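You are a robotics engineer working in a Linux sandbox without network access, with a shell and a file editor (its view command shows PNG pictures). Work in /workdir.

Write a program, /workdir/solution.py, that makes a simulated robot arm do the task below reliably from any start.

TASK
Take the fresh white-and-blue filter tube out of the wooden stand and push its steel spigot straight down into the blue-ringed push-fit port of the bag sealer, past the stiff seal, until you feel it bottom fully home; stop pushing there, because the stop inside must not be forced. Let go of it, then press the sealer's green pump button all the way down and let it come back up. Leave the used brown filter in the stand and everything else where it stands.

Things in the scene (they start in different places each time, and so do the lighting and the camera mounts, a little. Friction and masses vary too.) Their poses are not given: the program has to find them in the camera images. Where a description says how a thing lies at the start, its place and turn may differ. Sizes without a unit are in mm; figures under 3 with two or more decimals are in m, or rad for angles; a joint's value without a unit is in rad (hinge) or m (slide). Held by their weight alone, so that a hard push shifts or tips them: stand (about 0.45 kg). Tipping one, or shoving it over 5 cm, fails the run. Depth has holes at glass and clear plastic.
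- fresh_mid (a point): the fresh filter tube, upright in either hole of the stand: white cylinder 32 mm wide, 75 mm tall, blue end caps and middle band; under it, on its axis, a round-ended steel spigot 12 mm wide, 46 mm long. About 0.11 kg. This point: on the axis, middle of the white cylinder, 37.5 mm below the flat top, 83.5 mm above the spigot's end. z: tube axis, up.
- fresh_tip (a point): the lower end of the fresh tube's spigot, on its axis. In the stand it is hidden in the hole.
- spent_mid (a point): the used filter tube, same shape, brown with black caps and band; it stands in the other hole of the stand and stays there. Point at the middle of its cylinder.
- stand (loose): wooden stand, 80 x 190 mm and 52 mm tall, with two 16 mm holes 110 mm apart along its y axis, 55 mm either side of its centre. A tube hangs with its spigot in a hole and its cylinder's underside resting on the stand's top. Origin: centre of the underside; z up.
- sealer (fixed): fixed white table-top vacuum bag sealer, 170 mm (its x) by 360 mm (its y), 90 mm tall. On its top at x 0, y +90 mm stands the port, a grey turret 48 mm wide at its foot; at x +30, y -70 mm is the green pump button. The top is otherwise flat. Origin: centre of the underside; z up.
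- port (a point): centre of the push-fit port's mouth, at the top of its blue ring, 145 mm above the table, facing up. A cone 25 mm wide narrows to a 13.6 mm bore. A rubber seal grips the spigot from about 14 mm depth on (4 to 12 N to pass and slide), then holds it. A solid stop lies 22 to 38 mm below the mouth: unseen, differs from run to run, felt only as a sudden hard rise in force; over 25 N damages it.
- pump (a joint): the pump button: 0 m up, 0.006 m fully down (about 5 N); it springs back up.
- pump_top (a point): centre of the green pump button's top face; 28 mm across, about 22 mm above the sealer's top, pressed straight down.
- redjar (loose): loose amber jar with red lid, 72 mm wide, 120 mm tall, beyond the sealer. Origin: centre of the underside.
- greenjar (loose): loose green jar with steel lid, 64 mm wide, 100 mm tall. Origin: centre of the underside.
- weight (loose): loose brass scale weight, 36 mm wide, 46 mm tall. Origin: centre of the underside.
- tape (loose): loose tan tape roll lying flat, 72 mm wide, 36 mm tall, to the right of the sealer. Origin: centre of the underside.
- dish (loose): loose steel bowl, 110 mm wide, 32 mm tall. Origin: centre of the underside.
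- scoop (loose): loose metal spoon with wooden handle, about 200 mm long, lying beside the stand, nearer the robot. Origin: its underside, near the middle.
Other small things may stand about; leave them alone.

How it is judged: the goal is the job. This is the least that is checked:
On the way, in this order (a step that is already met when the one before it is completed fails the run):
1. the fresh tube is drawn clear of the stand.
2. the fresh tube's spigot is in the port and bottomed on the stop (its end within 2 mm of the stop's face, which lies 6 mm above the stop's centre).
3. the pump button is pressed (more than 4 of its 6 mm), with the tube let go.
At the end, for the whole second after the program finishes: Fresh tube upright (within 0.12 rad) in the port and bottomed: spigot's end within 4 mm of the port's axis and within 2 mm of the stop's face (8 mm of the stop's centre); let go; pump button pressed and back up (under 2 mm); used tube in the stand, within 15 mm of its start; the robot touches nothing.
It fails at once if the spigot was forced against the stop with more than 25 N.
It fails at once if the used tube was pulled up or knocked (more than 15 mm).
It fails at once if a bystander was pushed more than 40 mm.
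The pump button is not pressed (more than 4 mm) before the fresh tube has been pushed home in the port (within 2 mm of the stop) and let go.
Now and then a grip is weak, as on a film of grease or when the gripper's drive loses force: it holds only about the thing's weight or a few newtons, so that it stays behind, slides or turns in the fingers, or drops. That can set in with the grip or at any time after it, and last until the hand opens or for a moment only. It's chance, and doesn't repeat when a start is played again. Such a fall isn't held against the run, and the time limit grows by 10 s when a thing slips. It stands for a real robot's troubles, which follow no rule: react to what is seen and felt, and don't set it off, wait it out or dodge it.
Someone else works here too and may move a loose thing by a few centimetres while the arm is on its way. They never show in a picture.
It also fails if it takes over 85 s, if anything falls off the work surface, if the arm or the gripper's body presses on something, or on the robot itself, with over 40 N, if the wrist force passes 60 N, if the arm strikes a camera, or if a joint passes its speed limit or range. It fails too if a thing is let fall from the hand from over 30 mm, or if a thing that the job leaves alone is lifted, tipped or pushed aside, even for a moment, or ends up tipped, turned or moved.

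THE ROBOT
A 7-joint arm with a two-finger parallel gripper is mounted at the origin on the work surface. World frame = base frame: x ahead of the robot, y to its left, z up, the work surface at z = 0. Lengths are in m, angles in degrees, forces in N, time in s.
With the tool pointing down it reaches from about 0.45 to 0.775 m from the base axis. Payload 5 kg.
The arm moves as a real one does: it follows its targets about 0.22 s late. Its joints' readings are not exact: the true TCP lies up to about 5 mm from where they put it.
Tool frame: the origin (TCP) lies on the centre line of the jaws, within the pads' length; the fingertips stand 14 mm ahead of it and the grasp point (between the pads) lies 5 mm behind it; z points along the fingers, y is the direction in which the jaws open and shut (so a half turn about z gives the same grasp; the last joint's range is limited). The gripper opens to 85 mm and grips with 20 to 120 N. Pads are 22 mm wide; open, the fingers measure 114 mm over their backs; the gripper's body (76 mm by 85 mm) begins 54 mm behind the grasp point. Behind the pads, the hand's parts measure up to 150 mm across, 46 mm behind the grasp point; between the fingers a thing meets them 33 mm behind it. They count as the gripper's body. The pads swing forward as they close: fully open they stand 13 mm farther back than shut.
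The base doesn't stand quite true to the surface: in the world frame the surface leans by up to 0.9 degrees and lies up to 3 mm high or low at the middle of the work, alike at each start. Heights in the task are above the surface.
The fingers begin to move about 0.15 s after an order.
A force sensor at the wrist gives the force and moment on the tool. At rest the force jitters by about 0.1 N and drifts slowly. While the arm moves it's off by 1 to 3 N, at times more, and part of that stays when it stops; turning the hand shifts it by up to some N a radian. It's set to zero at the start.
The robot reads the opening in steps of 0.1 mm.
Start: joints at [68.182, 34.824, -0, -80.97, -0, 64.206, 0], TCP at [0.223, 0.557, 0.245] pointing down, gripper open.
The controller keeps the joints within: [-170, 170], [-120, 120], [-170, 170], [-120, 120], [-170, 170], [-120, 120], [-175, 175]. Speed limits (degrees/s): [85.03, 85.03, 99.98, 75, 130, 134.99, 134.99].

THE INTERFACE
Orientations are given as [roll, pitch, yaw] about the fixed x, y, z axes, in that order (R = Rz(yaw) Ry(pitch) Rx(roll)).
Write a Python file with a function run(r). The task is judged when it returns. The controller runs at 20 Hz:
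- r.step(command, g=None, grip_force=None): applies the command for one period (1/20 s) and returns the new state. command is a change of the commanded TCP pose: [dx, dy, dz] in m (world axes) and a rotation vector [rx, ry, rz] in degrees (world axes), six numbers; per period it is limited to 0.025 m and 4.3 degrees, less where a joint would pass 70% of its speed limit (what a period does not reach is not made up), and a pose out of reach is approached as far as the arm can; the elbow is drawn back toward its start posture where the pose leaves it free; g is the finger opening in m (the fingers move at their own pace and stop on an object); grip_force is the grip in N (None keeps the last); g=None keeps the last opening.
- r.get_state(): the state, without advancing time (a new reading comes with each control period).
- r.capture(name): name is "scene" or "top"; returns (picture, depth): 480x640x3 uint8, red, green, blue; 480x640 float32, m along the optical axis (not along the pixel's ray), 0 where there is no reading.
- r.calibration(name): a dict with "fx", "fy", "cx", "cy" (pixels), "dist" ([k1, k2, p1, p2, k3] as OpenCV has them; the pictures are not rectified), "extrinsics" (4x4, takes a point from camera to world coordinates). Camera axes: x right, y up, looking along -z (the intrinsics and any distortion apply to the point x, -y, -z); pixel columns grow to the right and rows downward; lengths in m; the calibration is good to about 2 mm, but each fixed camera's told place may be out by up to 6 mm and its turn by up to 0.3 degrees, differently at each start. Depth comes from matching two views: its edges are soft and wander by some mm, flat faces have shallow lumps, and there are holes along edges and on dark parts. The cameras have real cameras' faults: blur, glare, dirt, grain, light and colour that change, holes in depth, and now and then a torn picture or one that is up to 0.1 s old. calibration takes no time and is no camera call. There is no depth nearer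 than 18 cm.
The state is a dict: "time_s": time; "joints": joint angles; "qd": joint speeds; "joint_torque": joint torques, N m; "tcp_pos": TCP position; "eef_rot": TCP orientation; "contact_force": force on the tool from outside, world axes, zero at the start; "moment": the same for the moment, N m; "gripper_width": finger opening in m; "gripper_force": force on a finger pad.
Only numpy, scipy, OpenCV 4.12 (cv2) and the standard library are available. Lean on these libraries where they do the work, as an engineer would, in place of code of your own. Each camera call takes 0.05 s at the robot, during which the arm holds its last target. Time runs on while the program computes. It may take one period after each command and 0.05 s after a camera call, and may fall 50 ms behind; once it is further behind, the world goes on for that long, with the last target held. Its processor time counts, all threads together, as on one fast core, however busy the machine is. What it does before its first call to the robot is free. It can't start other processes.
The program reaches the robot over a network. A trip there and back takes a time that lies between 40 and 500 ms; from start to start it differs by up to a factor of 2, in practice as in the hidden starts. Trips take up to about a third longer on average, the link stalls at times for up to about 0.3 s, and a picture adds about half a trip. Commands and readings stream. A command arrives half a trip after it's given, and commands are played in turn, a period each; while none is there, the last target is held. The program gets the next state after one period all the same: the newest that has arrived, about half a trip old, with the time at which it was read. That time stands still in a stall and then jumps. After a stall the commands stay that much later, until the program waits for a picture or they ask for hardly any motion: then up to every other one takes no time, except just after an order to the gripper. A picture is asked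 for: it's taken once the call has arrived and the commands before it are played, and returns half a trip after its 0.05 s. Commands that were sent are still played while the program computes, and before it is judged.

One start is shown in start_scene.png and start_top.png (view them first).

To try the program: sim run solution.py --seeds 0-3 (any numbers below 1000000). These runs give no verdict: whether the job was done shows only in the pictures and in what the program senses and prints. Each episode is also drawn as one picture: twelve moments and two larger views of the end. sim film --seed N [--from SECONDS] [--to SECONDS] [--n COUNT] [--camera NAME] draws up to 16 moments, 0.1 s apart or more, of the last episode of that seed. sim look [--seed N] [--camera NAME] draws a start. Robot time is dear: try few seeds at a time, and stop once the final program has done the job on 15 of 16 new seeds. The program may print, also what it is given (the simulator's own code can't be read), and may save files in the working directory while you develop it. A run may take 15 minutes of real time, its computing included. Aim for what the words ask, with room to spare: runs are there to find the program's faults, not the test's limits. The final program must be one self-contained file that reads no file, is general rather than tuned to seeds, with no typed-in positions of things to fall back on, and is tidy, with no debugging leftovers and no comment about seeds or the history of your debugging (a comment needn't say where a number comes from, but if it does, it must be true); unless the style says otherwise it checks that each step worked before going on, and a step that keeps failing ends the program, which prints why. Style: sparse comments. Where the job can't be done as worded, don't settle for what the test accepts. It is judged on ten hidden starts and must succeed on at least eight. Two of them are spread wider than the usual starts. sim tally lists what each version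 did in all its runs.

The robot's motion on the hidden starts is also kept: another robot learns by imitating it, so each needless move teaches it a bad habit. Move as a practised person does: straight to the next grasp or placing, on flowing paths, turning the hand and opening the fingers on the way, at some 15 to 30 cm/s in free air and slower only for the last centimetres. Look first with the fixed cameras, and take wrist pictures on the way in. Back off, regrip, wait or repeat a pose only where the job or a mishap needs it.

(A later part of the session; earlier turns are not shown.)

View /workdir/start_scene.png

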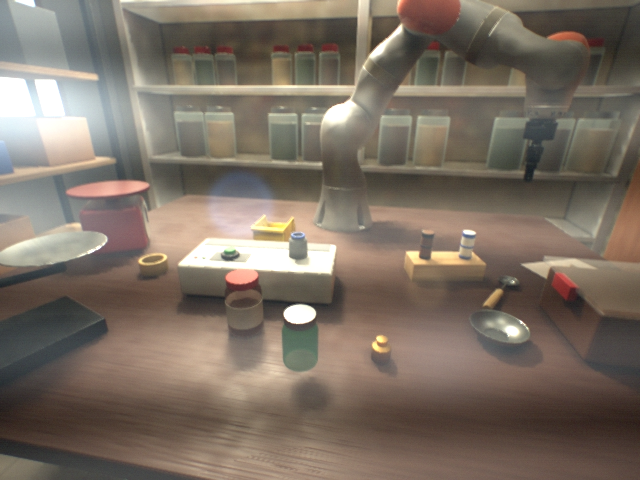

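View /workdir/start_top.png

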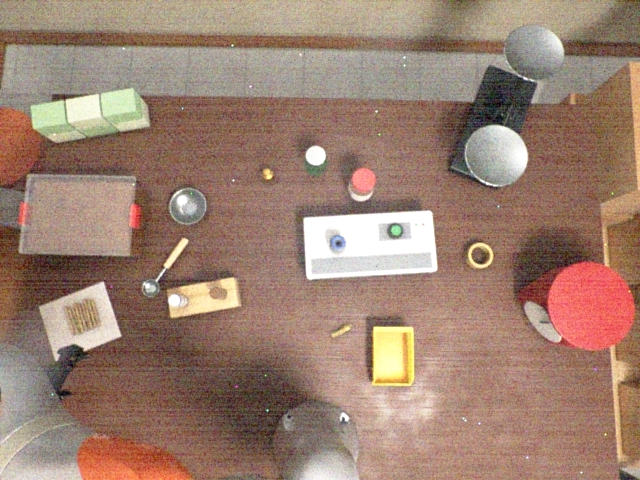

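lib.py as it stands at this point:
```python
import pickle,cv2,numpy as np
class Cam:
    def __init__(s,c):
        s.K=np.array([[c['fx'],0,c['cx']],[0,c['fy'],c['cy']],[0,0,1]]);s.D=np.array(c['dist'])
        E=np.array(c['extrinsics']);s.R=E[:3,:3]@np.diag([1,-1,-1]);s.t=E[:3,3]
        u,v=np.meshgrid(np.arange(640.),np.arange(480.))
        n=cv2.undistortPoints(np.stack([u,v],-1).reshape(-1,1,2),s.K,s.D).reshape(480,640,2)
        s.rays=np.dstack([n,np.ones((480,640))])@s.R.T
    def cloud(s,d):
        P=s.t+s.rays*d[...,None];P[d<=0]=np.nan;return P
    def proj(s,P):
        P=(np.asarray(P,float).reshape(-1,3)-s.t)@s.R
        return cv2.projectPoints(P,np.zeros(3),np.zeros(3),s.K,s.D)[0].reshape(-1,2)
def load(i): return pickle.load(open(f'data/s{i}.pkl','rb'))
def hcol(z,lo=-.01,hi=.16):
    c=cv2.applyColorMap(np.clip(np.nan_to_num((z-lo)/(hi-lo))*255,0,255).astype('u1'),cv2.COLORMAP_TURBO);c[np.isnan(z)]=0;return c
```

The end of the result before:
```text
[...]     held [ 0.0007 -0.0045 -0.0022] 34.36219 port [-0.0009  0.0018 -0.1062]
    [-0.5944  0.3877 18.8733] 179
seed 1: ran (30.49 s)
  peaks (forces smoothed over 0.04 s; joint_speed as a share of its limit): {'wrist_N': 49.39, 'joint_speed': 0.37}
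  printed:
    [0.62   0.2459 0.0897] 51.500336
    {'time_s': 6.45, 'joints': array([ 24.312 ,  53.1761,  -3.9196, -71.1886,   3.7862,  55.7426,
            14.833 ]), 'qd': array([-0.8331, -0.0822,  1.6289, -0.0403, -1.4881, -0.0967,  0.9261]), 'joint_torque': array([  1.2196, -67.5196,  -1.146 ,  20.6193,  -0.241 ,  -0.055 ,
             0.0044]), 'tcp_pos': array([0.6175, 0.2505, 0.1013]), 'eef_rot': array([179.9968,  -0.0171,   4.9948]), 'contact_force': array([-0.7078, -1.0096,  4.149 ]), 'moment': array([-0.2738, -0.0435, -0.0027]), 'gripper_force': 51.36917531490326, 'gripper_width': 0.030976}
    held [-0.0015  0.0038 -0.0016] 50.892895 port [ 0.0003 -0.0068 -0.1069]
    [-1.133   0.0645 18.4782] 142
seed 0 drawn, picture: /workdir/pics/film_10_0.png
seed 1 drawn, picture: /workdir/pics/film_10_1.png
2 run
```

```bash
cd /workdir; cat > tr.py <<'E'
import pickle,sys,numpy as np
np.set_printoptions(precision=2,suppress=True,linewidth=200,floatmode='fixed')
d=pickle.load(open(f'data/r{sys.argv[1]}.pkl','rb'));a,b,k=float(sys.argv[2]),float(sys.argv[3]),int(sys.argv[4])
p=d['s0']['tcp_pos'].copy()
for i,(c,g,s) in enumerate(d['steps']):
    p+=c[:3]
    if a<=s['time_s']<=b and i%k==0: print('%.2f'%s['time_s'],'tcp',s['tcp_pos']*1e3,'e',(p-s['tcp_pos'])*1e3,'F',s['contact_force'],'M',s['moment'][:2],'w %.1f %.0f'%(s['gripper_width']*1e3,s['gripper_force']))
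E
python3 tr.py 0 0 12 6; python3 tr.py 0 12 21.5 3;python3 tr.py 0 25 29 2
cat > pv.py <<'E'
import sys
from lib import *
d=pickle.load(open(f'data/r{sys.argv[1]}.pkl','rb'));c=Cam(d['cal']['scene']);o=[]
for n,k,s,im,dp in d['pics'][2:]:
    if n!='scene':continue
    u,v=c.proj(s['tcp_pos'])[0].astype(int);v=max(v,110);b=np.s_[v-110:v+70,u-45:u+45]
    P=c.cloud(dp)[b]
    o.append(cv2.resize(np.vstack([im[b][...,::-1],hcol(P[...,0]-s['tcp_pos'][0],-.06,.08)]),None,fx=2.5,fy=2.5,interpolation=cv2.INTER_CUBIC))
cv2.imwrite('pics/pv.png',np.hstack(o))
E
python3 pv.py 1
```

View /workdir/pics/pv.png

```text
Traceback (most recent call last):
  File "/workdir/tr.py", line 3, in <module>
    d=pickle.load(open(f'data/r{sys.argv[1]}.pkl','rb'));a,b,k=float(sys.argv[2]),float(sys.argv[3]),int(sys.argv[4])
                  ~~~~^^^^^^^^^^^^^^^^^^^^^^^^^^^^^^^^^
FileNotFoundError: [Errno 2] No such file or directory: 'data/r0.pkl'
Traceback (most recent call last):
  File "/workdir/tr.py", line 3, in <module>
    d=pickle.load(open(f'data/r{sys.argv[1]}.pkl','rb'));a,b,k=float(sys.argv[2]),float(sys.argv[3]),int(sys.argv[4])
                  ~~~~^^^^^^^^^^^^^^^^^^^^^^^^^^^^^^^^^
FileNotFoundError: [Errno 2] No such file or directory: 'data/r0.pkl'
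Traceback (most recent call last):
  File "/workdir/tr.py", line 3, in <module>
    d=pickle.load(open(f'data/r{sys.argv[1]}.pkl','rb'));a,b,k=float(sys.argv[2]),float(sys.argv[3]),int(sys.argv[4])
                  ~~~~^^^^^^^^^^^^^^^^^^^^^^^^^^^^^^^^^
FileNotFoundError: [Errno 2] No such file or directory: 'data/r0.pkl'
```

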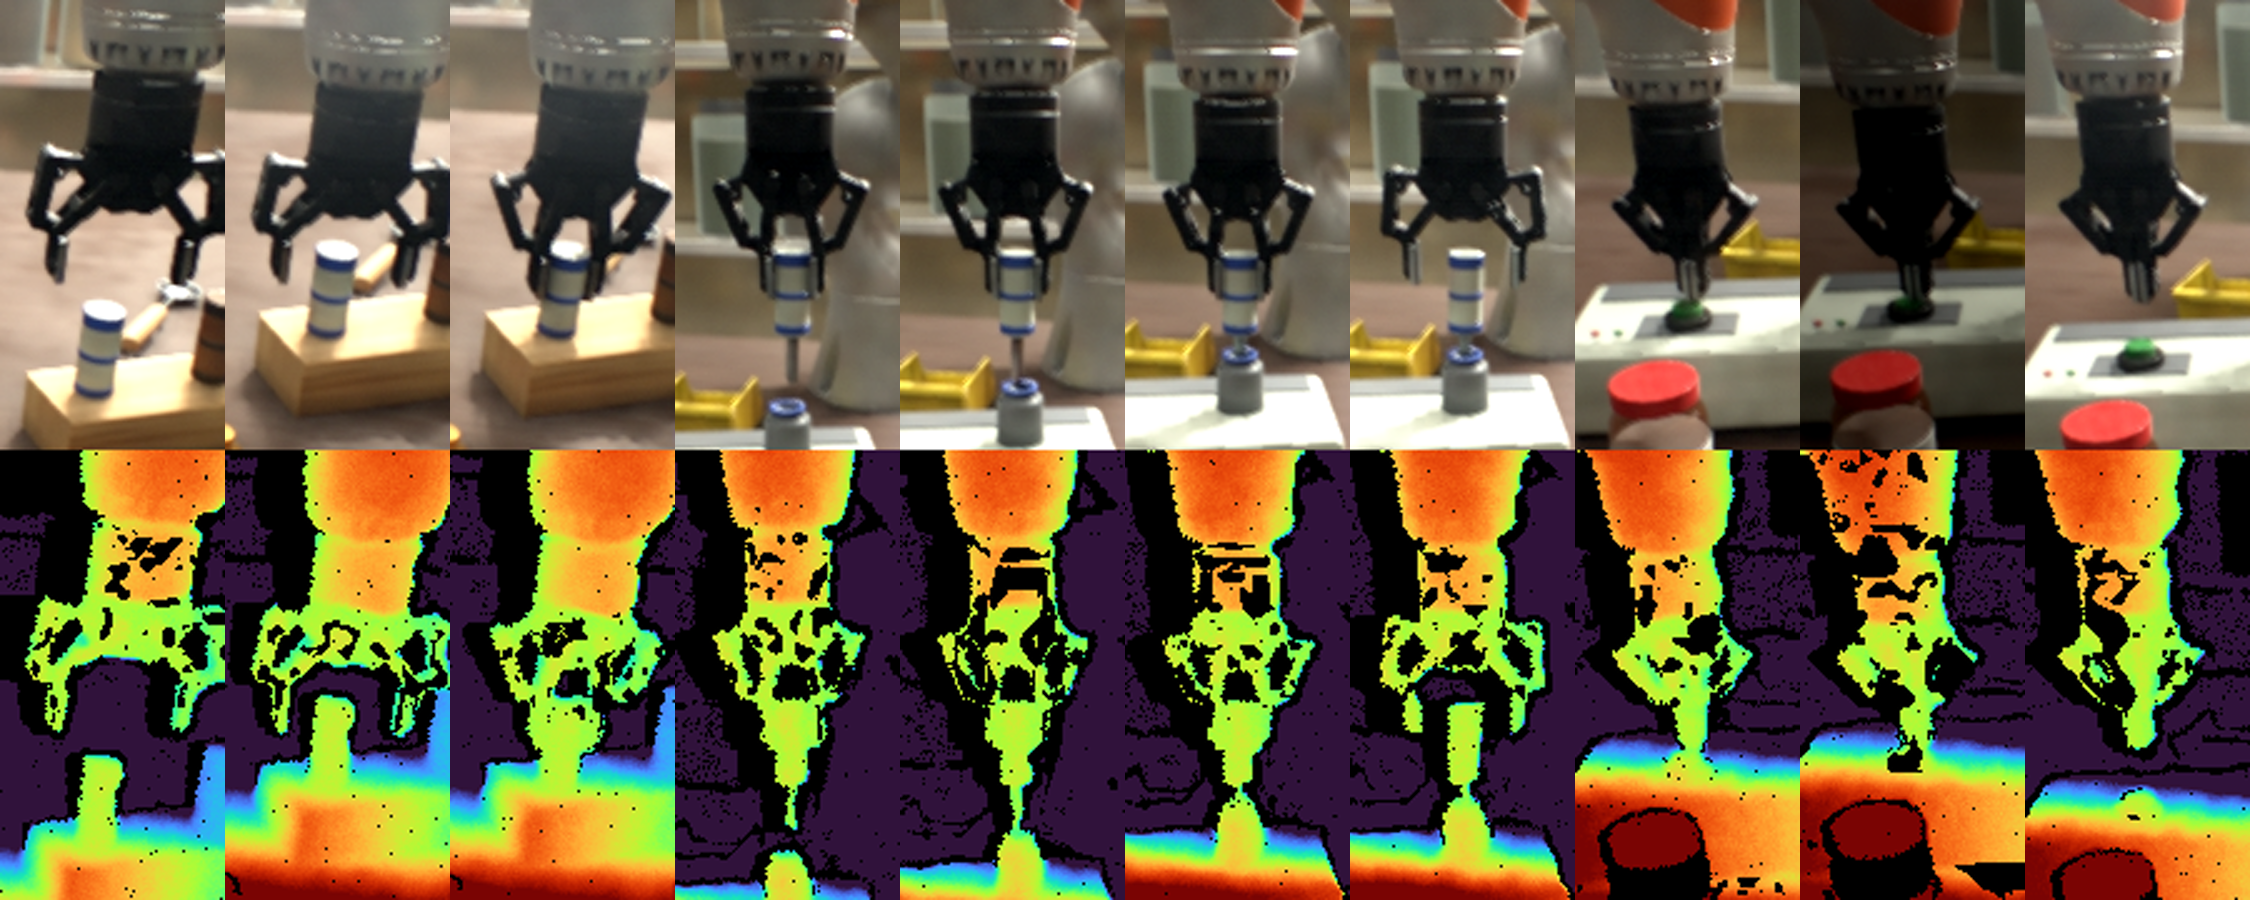

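```bash
cd /workdir; python3 tr.py 1 0 12 5; python3 tr.py 1 12 18 4; python3 tr.py 1 18 20.8 1; echo; python3 tr.py 1 24 27.5 1
```

```text
0.45 tcp [222.99 557.01 245.32] e [ 0.38 -0.30 -0.09] F [-0.01 -0.00  0.19] M [-0.00 -0.00] w 85.4 0
0.70 tcp [223.31 556.76 245.24] e [12.73 -9.90 -2.93] F [-0.30  0.36 -0.16] M [0.01 0.01] w 85.4 0
0.95 tcp [231.69 550.25 243.27] e [ 32.32 -25.11  -7.38] F [-0.52  0.83  0.12] M [0.02 0.03] w 85.4 0
1.20 tcp [254.86 532.54 238.00] e [ 48.85 -38.23 -11.24] F [-0.53  0.52 -0.07] M [0.02 0.02] w 85.4 0
1.44 tcp [289.44 505.99 230.07] e [ 62.14 -48.88 -14.33] F [ 0.87  0.72 -0.55] M [0.01 0.02] w 85.4 0
1.70 tcp [336.07 470.08 219.38] e [ 68.01 -53.75 -15.71] F [-1.05 -0.25 -0.36] M [0.01 0.01] w 85.4 0
1.95 tcp [387.07 430.68 207.68] e [ 70.57 -55.95 -16.34] F [ 0.57  0.72 -0.45] M [ 0.00 -0.00] w 85.4 0
2.20 tcp [440.27 389.45 195.49] e [ 68.45 -54.40 -15.90] F [ 0.42  0.64 -0.95] M [-0.00 -0.00] w 85.4 0
2.45 tcp [492.12 349.10 183.60] e [ 61.62 -49.04 -14.36] F [-0.40 -0.86  0.13] M [-0.01 -0.01] w 85.4 0
2.70 tcp [539.10 312.40 172.80] e [ 50.08 -39.86 -11.71] F [-0.36 -0.75  0.54] M [-0.02 -0.01] w 85.4 0
2.95 tcp [577.62 282.16 163.90] e [ 33.83 -26.92  -7.93] F [-1.20 -0.57  0.13] M [-0.02 -0.02] w 85.4 0
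3.20 tcp [604.12 261.19 157.70] e [ 13.29 -10.58  -3.11] F [ 0.42 -0.32 -0.64] M [-0.03 -0.02] w 85.4 0
3.45 tcp [615.48 252.11 155.01] e [ 1.92 -1.49 -0.42] F [-0.58  0.13  0.18] M [-0.02 -0.02] w 85.4 0
4.17 tcp [617.39 250.70 154.45] e [  0.02  -0.08 -12.27] F [-0.95  0.51 -0.07] M [0.01 0.01] w 85.4 0
4.42 tcp [617.50 250.64 146.56] e [ -0.09  -0.02 -28.54] F [-0.64 -0.20  0.64] M [-0.00  0.01] w 85.4 0
4.67 tcp [617.50 250.62 125.84] e [ -0.10  -0.01 -24.15] F [-0.47 -0.15 -0.33] M [-0.01  0.01] w 85.4 0
4.92 tcp [617.39 250.59 106.88] e [ 0.02  0.03 -5.79] F [-0.91  0.08 -0.83] M [-0.01 -0.00] w 85.4 0
5.40 tcp [617.40 250.61 101.16] e [ 0.00  0.01 -0.07] F [-0.72  0.17  0.33] M [-0.00 -0.01] w 85.4 0
5.65 tcp [617.40 250.62 101.10] e [ 0.00 -0.00 -0.00] F [-0.83  0.29  0.25] M [ 0.00 -0.01] w 68.6 0
5.90 tcp [617.48 250.44 101.16] e [-0.07  0.17 -0.07] F [-1.15 -3.51  6.42] M [-0.23 -0.09] w 31.0 44
6.15 tcp [617.54 250.54 101.25] e [-0.14  0.08 -0.16] F [-0.72 -0.94  4.05] M [-0.27 -0.05] w 31.0 51
6.40 tcp [617.55 250.54 101.25] e [-0.14  0.07 -0.16] F [-0.70 -1.03  4.16] M [-0.27 -0.05] w 31.0 51
6.88 tcp [617.54 250.54 101.28] e [-0.14  0.08 13.05] F [-0.62 -0.71  3.43] M [-0.26 -0.06] w 31.0 51
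7.13 tcp [617.28 250.55 109.09] e [ 0.13  0.07 48.02] F [-1.12  0.48 -1.86] M [-0.02 -0.02] w 31.0 51
7.38 tcp [617.51 250.70 142.93] e [-0.11 -0.08 67.14] F [-1.33 -0.28 -1.84] M [-0.00  0.00] w 31.0 51
7.63 tcp [617.79 250.82 192.55] e [-0.38 -0.21 60.31] F [-0.93 -0.12 -1.22] M [-0.00 -0.00] w 31.0 51
7.88 tcp [617.78 250.81 238.71] e [-0.60 -0.83 27.38] F [-0.64  0.18 -0.78] M [-0.00 -0.00] w 31.0 51
8.13 tcp [617.34 250.17 261.97] e [ -7.49 -20.60   3.95] F [-0.34  0.82 -0.58] M [ 0.04 -0.01] w 31.0 51
8.38 tcp [612.41 236.54 265.50] e [-17.73 -49.29   0.08] F [-0.60  1.03 -0.68] M [ 0.05 -0.02] w 31.0 51
8.63 tcp [600.09 201.09 265.68] e [-25.19 -68.95  -0.55] F [-0.72  1.04 -1.18] M [ 0.03 -0.02] w 31.0 51
8.88 tcp [582.18 150.04 265.39] e [-28.36 -76.67  -0.73] F [-0.77 -0.26 -1.54] M [ 0.01 -0.01] w 31.0 51
9.13 tcp [561.66  92.37 264.94] e [-26.95 -72.28  -0.71] F [-0.99  0.19 -0.83] M [-0.01 -0.01] w 31.0 51
9.38 tcp [541.76  37.31 264.44] e [-20.92 -55.89  -0.53] F [-1.79 -0.46 -1.48] M [-0.03  0.01] w 31.0 51
9.63 tcp [525.85  -6.03 264.03] e [-10.36 -27.47  -0.24] F [-1.43 -0.83 -1.35] M [-0.05  0.01] w 31.0 51
9.88 tcp [517.34 -28.72 263.83] e [-1.86 -4.78 -0.04] F [-1.07 -0.66 -1.41] M [-0.05  0.02] w 31.0 51
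10.37 tcp [515.47 -33.45 263.74] e [ 0.08 -1.59 -4.33] F [-0.60 -0.01 -1.33] M [-0.01  0.00] w 31.0 51
10.62 tcp [515.53 -34.43 261.07] e [  0.19  -4.33 -12.28] F [-0.19  0.24 -1.26] M [-0.01 -0.00] w 31.0 51
10.87 tcp [515.66 -37.57 252.15] e [ 0.14 -2.73 -7.73] F [-1.01  0.27 -1.28] M [-0.01 -0.01] w 31.0 51
11.12 tcp [515.72 -39.87 245.60] e [ 0.08 -0.43 -1.19] F [-0.60  0.07 -1.57] M [-0.01 -0.00] w 31.0 51
11.60 tcp [515.76 -40.30 244.32] e [ 0.03 -0.01 -1.41] F [-0.67  0.02 -1.25] M [-0.01 -0.01] w 31.0 51
11.85 tcp [515.76 -40.30 243.31] e [ 0.03 -0.00 -1.89] F [-0.79 -0.29 -1.14] M [-0.01 -0.01] w 31.0 51
12.05 tcp [515.76 -40.30 242.16] e [ 0.03 -0.00 -1.95] F [-0.64 -0.31 -1.24] M [-0.01 -0.01] w 31.0 51
12.25 tcp [515.76 -40.30 240.97] e [ 0.03 -0.00 -1.96] F [-0.60  0.06 -1.23] M [-0.01 -0.00] w 31.0 51
12.45 tcp [515.76 -40.30 239.77] e [ 0.03 -0.00 -1.96] F [-0.73 -0.14 -0.86] M [-0.00 -0.00] w 31.0 51
12.65 tcp [515.76 -40.30 238.57] e [ 0.03 -0.00 -1.96] F [-0.80  0.29 -0.70] M [-0.01 -0.01] w 31.0 51
12.85 tcp [515.76 -40.30 237.37] e [ 0.04 -0.00 -1.96] F [-0.68  0.31 -0.92] M [-0.01 -0.01] w 31.0 51
13.05 tcp [515.76 -40.30 236.17] e [ 0.04 -0.00 -1.96] F [-0.89  0.05 -0.89] M [-0.01 -0.01] w 31.0 51
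13.25 tcp [515.76 -40.30 234.97] e [ 0.04 -0.00 -1.96] F [-0.61  0.21 -1.03] M [-0.00 -0.01] w 31.0 51
13.45 tcp [515.76 -40.30 233.77] e [ 0.04 -0.00 -1.96] F [-0.64 -0.15 -1.00] M [-0.01 -0.01] w 31.0 51
13.65 tcp [515.76 -40.30 232.57] e [ 0.04 -0.00 -1.96] F [-0.43  0.14 -1.22] M [-0.01 -0.01] w 31.0 51
13.85 tcp [515.76 -40.30 231.37] e [ 0.04 -0.00 -1.96] F [-0.56  0.34 -1.59] M [-0.00 -0.01] w 31.0 51
14.05 tcp [515.76 -40.30 230.17] e [ 0.04 -0.00 -1.96] F [-0.57  0.25 -1.18] M [ 0.02 -0.01] w 31.0 51
14.25 tcp [515.83 -40.18 229.04] e [-0.02 -0.06 -2.03] F [-0.43  2.39  1.31] M [ 0.63 -0.06] w 31.0 51
14.45 tcp [515.85 -40.02 227.87] e [-0.04  0.11 -2.04] F [-0.93  4.22  1.47] M [ 1.13 -0.09] w 31.0 51
14.65 tcp [515.86 -39.79 226.65] e [-0.05  0.41 -2.03] F [-0.36  4.41  0.77] M [ 1.25 -0.11] w 31.0 50
14.85 tcp [515.89 -39.46 225.47] e [-0.03  0.55 -2.05] F [-0.20  3.58  1.95] M [ 0.94 -0.18] w 31.0 50
15.05 tcp [515.97 -38.99 224.35] e [-0.07  0.44 -1.99] F [-0.39  3.55  3.93] M [ 0.94 -0.16] w 31.0 51
15.25 tcp [516.08 -38.58 223.33] e [-0.16  0.38 -1.84] F [-0.99  2.96  9.73] M [0.81 0.04] w 31.0 51
15.45 tcp [516.13 -38.35 222.37] e [-0.25  0.36 -1.30] F [-0.77  0.56  9.04] M [0.21 0.01] w 31.0 52
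15.65 tcp [516.10 -38.17 221.65] e [-0.22  0.18 -1.11] F [-0.81 -0.65  7.83] M [-0.17 -0.02] w 31.0 52
15.85 tcp [516.09 -38.07 221.16] e [-0.21  0.07 -1.27] F [-0.37 -0.43  6.18] M [-0.15 -0.09] w 31.0 52
16.05 tcp [516.06 -38.03 220.54] e [-0.18  0.04 -1.36] F [-0.99 -0.27  6.43] M [-0.09 -0.05] w 31.0 52
16.25 tcp [516.06 -38.02 219.85] e [-0.18  0.02 -1.40] F [-1.17 -0.14  5.96] M [-0.04 -0.02] w 31.0 52
16.45 tcp [516.06 -38.01 219.14] e [-0.18  0.02 -1.45] F [-0.78 -0.12  7.22] M [-0.03 -0.04] w 31.0 52
16.65 tcp [516.06 -38.01 218.41] e [-0.18  0.02 -1.40] F [-0.84  0.05  7.56] M [-0.02 -0.04] w 31.0 52
16.85 tcp [516.06 -38.02 217.69] e [-0.18  0.02 -1.38] F [-0.91 -0.01  6.86] M [-0.04 -0.05] w 31.0 52
17.05 tcp [516.06 -38.02 216.99] e [-0.18  0.02 -1.35] F [-0.60 -0.19  5.36] M [-0.07 -0.10] w 31.0 52
17.25 tcp [516.09 -38.02 216.34] e [-0.21  0.03 -1.41] F [-0.62 -0.01  4.72] M [-0.07 -0.08] w 31.0 52
17.45 tcp [516.11 -38.03 215.65] e [-0.23  0.03 -1.43] F [-0.81  0.09  9.69] M [-0.06 -0.01] w 31.0 52
17.65 tcp [516.10 -38.03 214.94] e [-0.22  0.03 -1.25] F [-0.74 -0.18  8.89] M [-0.07 -0.05] w 31.0 52
17.85 tcp [516.16 -38.03 214.43] e [-0.28  0.04 -1.27] F [-0.37  0.20  8.51] M [-0.06 -0.03] w 31.0 52
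18.00 tcp [516.24 -38.04 214.12] e [-0.36  0.04 -1.10] F [-1.41  0.34 17.77] M [-0.03  0.16] w 31.0 53
18.05 tcp [516.30 -38.03 214.07] e [-0.42  0.04 -0.94] F [-1.68  0.39 20.38] M [-0.02  0.24] w 31.0 53
18.10 tcp [516.34 -38.03 214.02] e [-0.48  0.04 -0.71] F [-1.76  0.38 22.85] M [-0.00  0.30] w 31.0 53
18.15 tcp [516.39 -38.03 213.97] e [-0.54  0.05 -0.47] F [-2.10  0.37 24.76] M [0.00 0.36] w 31.0 53
18.20 tcp [516.42 -38.03 213.95] e [-0.60  0.05 -0.24] F [-2.20  0.39 26.21] M [0.01 0.40] w 31.0 53
18.25 tcp [516.43 -38.03 213.94] e [-0.65  0.06 -0.04] F [-2.16  0.24 26.26] M [0.01 0.42] w 31.0 54
18.30 tcp [516.42 -38.03 213.95] e [-0.66  0.06  0.15] F [-2.15  0.34 25.03] M [0.01 0.38] w 31.0 54
18.35 tcp [516.38 -38.03 213.98] e [-0.65  0.07  0.32] F [-1.93  0.20 23.00] M [-0.00  0.36] w 31.0 53
18.40 tcp [516.34 -38.03 214.03] e [-0.64  0.07  0.47] F [-1.63  0.12 20.10] M [-0.03  0.29] w 31.0 53
18.45 tcp [516.27 -38.03 214.09] e [-0.58  0.06  0.58] F [-1.74  0.14 16.91] M [-0.06  0.19] w 31.0 53
18.49 tcp [516.22 -38.02 214.15] e [-0.54  0.06  0.61] F [-1.34 -0.01 14.06] M [-0.08  0.10] w 31.0 53
18.79 tcp [515.78 -38.02 214.54] e [-0.10  0.06  0.21] F [ 0.76 -0.77 -3.72] M [-0.21 -0.44] w 31.0 51
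18.84 tcp [515.75 -38.03 214.57] e [-0.07  0.07  0.19] F [ 0.89 -0.77 -4.57] M [-0.25 -0.48] w 31.0 51
18.89 tcp [515.73 -38.04 214.59] e [-0.05  0.08  0.17] F [ 1.03 -1.13 -5.18] M [-0.30 -0.49] w 31.0 51
18.94 tcp [515.72 -38.04 214.60] e [-0.04  0.08  0.16] F [ 1.10 -1.31 -5.46] M [-0.33 -0.51] w 31.0 51
18.99 tcp [515.71 -38.04 214.61] e [-0.03  0.08  0.15] F [ 1.25 -1.18 -5.78] M [-0.34 -0.52] w 31.0 51
19.04 tcp [515.65 -38.00 214.63] e [0.03 0.04 0.13] F [-0.77 -0.23  0.40] M [-0.01  0.01] w 34.5 0
19.09 tcp [515.66 -37.97 214.71] e [0.02 0.01 0.04] F [-0.72 -0.18  0.12] M [-0.01  0.00] w 41.7 0
19.14 tcp [515.67 -37.96 214.74] e [ 0.01 -0.00  0.01] F [-0.61 -0.20  0.22] M [-0.01 -0.00] w 49.1 0
19.19 tcp [515.67 -37.96 214.75] e [0.01 0.00 0.00] F [-0.63 -0.07  0.05] M [-0.01 -0.00] w 56.5 0
19.24 tcp [515.67 -37.96 214.76] e [0.01 0.00 0.00] F [-0.69  0.06  0.08] M [-0.01 -0.00] w 63.9 0
19.29 tcp [515.67 -37.96 214.76] e [0.01 0.00 0.00] F [-0.66 -0.07 -0.05] M [-0.01 -0.00] w 70.9 0
19.34 tcp [515.67 -37.96 214.76] e [ 0.01  0.00 -0.00] F [-0.77 -0.08 -0.03] M [-0.01 -0.01] w 77.7 0
19.39 tcp [515.67 -37.96 214.76] e [0.01 0.00 0.00] F [-0.72 -0.16  0.19] M [-0.01 -0.00] w 83.9 0
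19.44 tcp [515.67 -37.96 214.76] e [ 0.01 -0.00 -0.00] F [-0.68 -0.01 -0.10] M [-0.00 -0.00] w 84.9 0
19.48 tcp [515.67 -37.96 214.76] e [ 0.01 -0.00 -0.00] F [-0.66 -0.36 -0.05] M [-0.01 -0.00] w 84.9 0
19.54 tcp [515.67 -37.96 214.76] e [ 0.01 -0.00 -0.00] F [-0.77 -0.35  0.12] M [-0.01  0.00] w 84.9 0
19.82 tcp [515.67 -37.96 214.76] e [ 0.01 -0.00  1.16] F [-0.77 -0.18  0.04] M [-0.01 -0.00] w 84.9 0
19.88 tcp [515.67 -37.96 214.76] e [0.01 0.00 4.36] F [-0.63 -0.10  0.11] M [-0.01  0.00] w 84.9 0
19.93 tcp [515.67 -37.96 214.76] e [0.01 0.00 9.13] F [-0.72 -0.16 -0.19] M [-0.01 -0.00] w 84.9 0
19.98 tcp [515.66 -37.96 214.78] e [ 0.01 -0.00 15.00] F [-0.83 -0.26 -0.17] M [-0.01 -0.01] w 84.9 0
20.02 tcp [515.65 -37.96 215.00] e [ 0.03 -0.00 21.36] F [-0.82 -0.07 -0.58] M [-0.01  0.00] w 84.9 0
20.07 tcp [515.62 -37.96 215.73] e [ 0.05 -0.01 27.42] F [-1.17 -0.23 -0.80] M [-0.01  0.00] w 84.9 0
20.12 tcp [515.60 -37.95 217.38] e [ 0.08 -0.01 32.35] F [-1.04  0.30 -0.81] M [-0.01  0.01] w 84.9 0
20.18 tcp [515.60 -37.95 220.12] e [ 0.08 -0.01 35.51] F [-0.91  0.29 -0.51] M [-0.00  0.00] w 84.9 0
20.23 tcp [515.63 -37.95 223.94] e [ 0.05 -0.01 36.46] F [-0.72  0.62 -0.53] M [-0.01  0.01] w 84.9 0
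20.27 tcp [515.68 -37.96 228.68] e [ 0.00 -0.00 34.91] F [-0.56  0.63 -0.57] M [-0.01  0.00] w 84.9 0
20.32 tcp [515.74 -37.97 234.08] e [-0.06  0.00 30.67] F [-0.57 -0.00 -0.40] M [-0.00 -0.00] w 84.9 0
20.38 tcp [515.79 -37.97 239.81] e [ 0.27 -0.77 24.94] F [-0.49 -0.15  0.13] M [-0.00  0.00] w 84.9 0
20.43 tcp [515.84 -37.97 245.50] e [ 1.33 -3.00 19.26] F [ 0.03  0.59 -0.48] M [-0.00  0.01] w 84.9 0
20.48 tcp [515.87 -37.98 250.74] e [ 3.07 -6.55 14.02] F [-0.45 -0.22  0.42] M [-0.01  0.00] w 84.9 0
20.52 tcp [515.89 -37.99 255.12] e [  5.41 -11.28   9.64] F [-0.53  0.42  1.20] M [ 0.00 -0.00] w 84.9 0
20.57 tcp [515.94 -38.10 258.40] e [  8.24 -16.93   6.36] F [-0.99 -0.01  0.79] M [0.01 0.01] w 84.9 0
20.62 tcp [516.17 -38.60 260.66] e [ 11.34 -23.11   4.10] F [-1.25 -0.14  0.53] M [0.03 0.02] w 84.9 0
20.68 tcp [516.73 -39.76 262.15] e [ 14.49 -29.40   2.60] F [-1.21  0.58  0.72] M [0.03 0.02] w 84.9 0
20.73 tcp [517.74 -41.81 263.12] e [ 17.50 -35.42   1.63] F [-1.31  0.54  0.48] M [0.03 0.03] w 84.9 0
20.77 tcp [519.25 -44.84 263.75] e [ 20.25 -40.95   1.01] F [-1.24  1.06  0.20] M [0.04 0.02] w 84.9 0

24.01 tcp [ 585.84 -178.81  131.30] e [ 0.01 -0.00 -2.66] F [-0.66  0.31  0.14] M [-0.00  0.00] w 0.0 0
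24.06 tcp [ 585.84 -178.82  130.90] e [ 0.01  0.00 -2.67] F [-0.75  0.15 -0.22] M [-0.01 -0.00] w 0.0 0
24.11 tcp [ 585.83 -178.82  130.50] e [ 0.01  0.00 -2.67] F [-0.79  0.08 -0.12] M [-0.00 -0.00] w 0.0 0
24.15 tcp [ 585.84 -178.81  130.17] e [ 0.01 -0.00 -2.74] F [-0.83  0.08  0.09] M [-0.01 -0.00] w 0.0 0
24.21 tcp [ 585.84 -178.82  129.72] e [-0.00  0.00 -2.68] F [-1.08  0.11  1.67] M [0.01 0.04] w 0.0 1
24.26 tcp [ 585.85 -178.82  129.35] e [-0.01  0.00 -2.71] F [-1.08  0.22  1.85] M [0.02 0.06] w 0.0 1
24.31 tcp [ 585.86 -178.82  128.96] e [-0.01  0.00 -2.72] F [-1.08  0.17  2.03] M [0.02 0.07] w 0.0 1
24.36 tcp [ 585.86 -178.82  128.57] e [-0.02  0.00 -2.73] F [-1.20  0.14  2.07] M [0.03 0.08] w 0.0 1
24.41 tcp [ 585.86 -178.82  128.17] e [-0.02  0.00 -2.74] F [-1.26  0.42  2.17] M [0.03 0.08] w 0.0 1
24.46 tcp [ 585.87 -178.82  127.78] e [-0.03  0.01 -2.75] F [-1.35  0.31  2.67] M [0.04 0.08] w 0.0 1
24.51 tcp [ 585.87 -178.82  127.39] e [-0.03  0.00 -2.75] F [-1.02  0.47  2.65] M [0.03 0.09] w 0.0 1
24.56 tcp [ 585.88 -178.82  127.00] e [-0.04  0.01 -2.76] F [-1.35  0.44  2.97] M [0.04 0.10] w 0.0 1
24.61 tcp [ 585.88 -178.82  126.61] e [-0.04  0.01 -2.75] F [-1.06  0.41  3.37] M [0.05 0.10] w 0.0 2
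24.66 tcp [ 585.89 -178.82  126.22] e [-0.04  0.01 -2.73] F [-1.21  0.48  3.20] M [0.05 0.10] w -0.0 2
24.71 tcp [ 585.89 -178.82  125.82] e [-0.05  0.01 -2.72] F [-1.34  0.63  3.58] M [0.06 0.12] w -0.0 2
24.76 tcp [ 585.90 -178.82  125.43] e [-0.05  0.01 -2.69] F [-1.19  0.65  3.86] M [0.06 0.12] w -0.0 2
24.81 tcp [ 585.90 -178.82  125.04] e [-0.06  0.01 -2.66] F [-1.15  0.57  4.25] M [0.06 0.13] w -0.0 2
24.86 tcp [ 585.90 -178.82  124.66] e [-0.06  0.01 -2.62] F [-1.32  0.27  4.62] M [0.07 0.13] w -0.0 2
24.91 tcp [ 585.91 -178.83  124.28] e [-0.06  0.01 -2.57] F [-1.34  0.37  4.53] M [0.07 0.13] w -0.0 2
24.96 tcp [ 585.91 -178.82  123.91] e [-0.07  0.01 -2.52] F [-1.13  0.61  4.79] M [0.08 0.15] w -0.0 2
25.01 tcp [ 585.94 -178.83  123.60] e [-0.10  0.01 -2.54] F [-2.79  1.05 12.93] M [0.23 0.49] w 0.0 6
25.05 tcp [ 585.97 -178.83  123.46] e [-0.13  0.01 -2.44] F [-4.97  1.77 18.91] M [0.35 0.89] w 0.0 9
25.11 tcp [ 586.00 -178.83  123.28] e [-0.16  0.01 -2.09] F [-7.02  2.62 26.93] M [0.52 1.39] w 0.0 13
25.16 tcp [ 586.03 -178.83  123.13] e [-0.19  0.01 -1.74] F [-8.92  3.30 33.42] M [0.66 1.81] w 0.0 17
25.21 tcp [ 586.06 -178.83  122.99] e [-0.22  0.02 -1.39] F [-10.85   3.93  40.04] M [0.80 2.21] w 0.0 20
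25.26 tcp [ 586.08 -178.84  122.88] e [-0.24  0.02 -1.08] F [-12.31   4.42  45.03] M [0.89 2.54] w 0.0 22
25.31 tcp [ 586.10 -178.84  122.81] e [-0.26  0.02 -0.82] F [-13.09   4.70  47.65] M [0.96 2.74] w 0.0 24
25.36 tcp [ 586.11 -178.84  122.81] e [-0.26  0.03 -0.61] F [-13.58   4.92  48.08] M [0.98 2.81] w 0.0 24
25.41 tcp [ 586.10 -178.84  122.83] e [-0.26  0.02 -0.44] F [-13.39   4.78  46.92] M [0.97 2.77] w 0.0 24
25.46 tcp [ 586.07 -178.83  122.87] e [-0.23  0.01 -0.28] F [-13.24   4.63  45.22] M [0.95 2.73] w 0.0 23
25.51 tcp [ 586.06 -178.83  122.93] e [-0.22  0.01 -0.14] F [-12.38   4.69  42.61] M [0.91 2.59] w 0.0 21
25.56 tcp [ 586.05 -178.83  123.00] e [-0.21  0.01 -0.01] F [-11.66   4.14  39.44] M [0.84 2.40] w 0.0 20
25.61 tcp [ 586.04 -178.83  123.08] e [-0.19  0.01  0.11] F [-10.78   3.99  36.23] M [0.77 2.19] w 0.0 18
25.66 tcp [ 586.02 -178.83  123.16] e [-0.18  0.01  0.23] F [-9.88  3.47 32.60] M [0.70 1.98] w 0.0 16
25.71 tcp [ 586.01 -178.82  123.25] e [-0.16  0.01  0.35] F [-8.51  3.24 28.88] M [0.63 1.75] w 0.0 14
25.76 tcp [ 585.99 -178.82  123.33] e [-0.14  0.01  0.46] F [-7.68  2.70 25.25] M [0.55 1.52] w 0.0 13
25.81 tcp [ 585.98 -178.82  123.42] e [-0.13  0.01  0.58] F [-6.68  2.53 21.50] M [0.47 1.28] w 0.0 11
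25.86 tcp [ 585.96 -178.82  123.50] e [-0.11  0.01  0.69] F [-5.54  2.09 17.55] M [0.38 1.03] w 0.0 9
25.91 tcp [ 585.94 -178.82  123.59] e [-0.10  0.01  0.73] F [-4.44  1.72 13.85] M [0.30 0.82] w 0.0 7
25.96 tcp [ 585.92 -178.83  123.68] e [-0.08  0.01  0.63] F [-3.40  1.32 10.28] M [0.22 0.58] w 0.0 5
26.01 tcp [ 585.90 -178.83  123.77] e [-0.06  0.01  0.41] F [-2.38  0.98  6.71] M [0.13 0.39] w 0.0 3
26.06 tcp [ 585.89 -178.83  123.87] e [-0.04  0.01  0.06] F [-1.30  0.48  4.69] M [0.08 0.23] w 0.0 2
26.11 tcp [ 585.88 -178.83  124.01] e [-0.04  0.02 -0.41] F [-1.66  0.40  4.70] M [0.07 0.22] w 0.0 2
26.16 tcp [ 585.88 -178.84  124.15] e [-0.04  0.02 -0.88] F [-1.76  0.29  4.57] M [0.05 0.23] w 0.0 2
26.21 tcp [ 585.88 -178.84  124.24] e [-0.03  0.03 -1.29] F [-1.60  0.50  4.58] M [0.04 0.24] w 0.0 2
26.26 tcp [ 585.88 -178.85  124.24] e [-0.03  0.03 -1.63] F [-1.71  0.45  4.53] M [0.03 0.24] w 0.0 2
26.31 tcp [ 585.91 -178.86  124.16] e [-0.06  0.05 -1.88] F [-1.48  0.12  4.52] M [-0.01  0.20] w 0.0 2
26.36 tcp [ 585.90 -178.87  124.01] e [-0.06  0.05 -2.06] F [-1.43  0.23  4.55] M [-0.02  0.18] w 0.0 2
26.41 tcp [ 585.90 -178.87  123.79] e [-0.06  0.06 -2.17] F [-1.75 -0.07  5.25] M [-0.03  0.20] w 0.0 3
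26.46 tcp [ 585.92 -178.88  123.62] e [-0.08  0.07 -2.31] F [-3.24  0.43 12.11] M [0.08 0.54] w 0.0 6
26.51 tcp [ 585.95 -178.89  123.49] e [-0.11  0.07 -2.24] F [-5.06  1.12 17.58] M [0.18 0.88] w 0.0 9
26.56 tcp [ 585.97 -178.89  123.35] e [-0.13  0.07 -1.98] F [-6.70  1.49 23.42] M [0.31 1.26] w 0.0 12
26.61 tcp [ 586.00 -178.89  123.21] e [-0.16  0.07 -1.64] F [-8.41  2.19 29.51] M [0.43 1.64] w 0.0 15
26.66 tcp [ 586.03 -178.89  123.08] e [-0.18  0.08 -1.31] F [-9.87  2.65 35.70] M [0.56 2.01] w 0.0 18
26.71 tcp [ 586.05 -178.89  122.97] e [-0.21  0.08 -1.00] F [-11.66   3.13  40.63] M [0.66 2.33] w 0.0 20
26.76 tcp [ 586.07 -178.90  122.91] e [-0.22  0.08 -0.74] F [-12.40   3.49  43.37] M [0.73 2.54] w 0.0 22
26.81 tcp [ 586.07 -178.90  122.89] e [-0.23  0.08 -0.52] F [-12.62   3.48  44.27] M [0.74 2.61] w 0.0 22
26.86 tcp [ 586.07 -178.90  122.91] e [-0.22  0.08 -0.34] F [-12.48   3.58  43.27] M [0.74 2.59] w 0.0 22
26.91 tcp [ 586.04 -178.89  122.96] e [-0.20  0.07 -0.19] F [-12.37   3.31  41.52] M [0.71 2.53] w 0.0 21
26.96 tcp [ 586.03 -178.89  123.01] e [-0.19  0.07 -0.04] F [-11.89   3.18  38.94] M [0.67 2.41] w 0.0 20
27.01 tcp [ 586.01 -178.89  123.08] e [-0.17  0.07  0.09] F [-11.09   3.03  35.93] M [0.61 2.23] w 0.0 18
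27.06 tcp [ 586.00 -178.88  123.16] e [-0.16  0.07  0.21] F [-10.09   2.80  32.59] M [0.55 2.03] w 0.0 16
27.11 tcp [ 585.99 -178.89  123.24] e [-0.14  0.07  0.33] F [-9.18  2.09 29.03] M [0.47 1.81] w 0.0 15
27.16 tcp [ 585.97 -178.88  123.32] e [-0.13  0.07  0.45] F [-7.93  1.90 25.24] M [0.40 1.58] w 0.0 13
27.21 tcp [ 585.96 -178.88  123.41] e [-0.11  0.07  0.56] F [-7.01  1.33 21.44] M [0.32 1.35] w 0.0 11
27.26 tcp [ 585.94 -178.88  123.49] e [-0.10  0.07  0.68] F [-6.08  0.95 17.83] M [0.24 1.11] w 0.0 9
27.31 tcp [ 585.92 -178.88  123.58] e [-0.08  0.06  0.72] F [-4.86  0.59 14.03] M [0.15 0.88] w 0.0 7
27.36 tcp [ 585.91 -178.88  123.67] e [-0.07  0.06  0.63] F [-3.85  0.30 10.51] M [0.08 0.66] w 0.0 5
27.41 tcp [ 585.89 -178.88  123.76] e [-0.05  0.06  0.42] F [-2.91  0.16  6.98] M [0.01 0.44] w 0.0 4
27.46 tcp [ 585.87 -178.87  123.85] e [-0.03  0.06  0.08] F [-2.17 -0.28  4.51] M [-0.04  0.28] w 0.0 2
```

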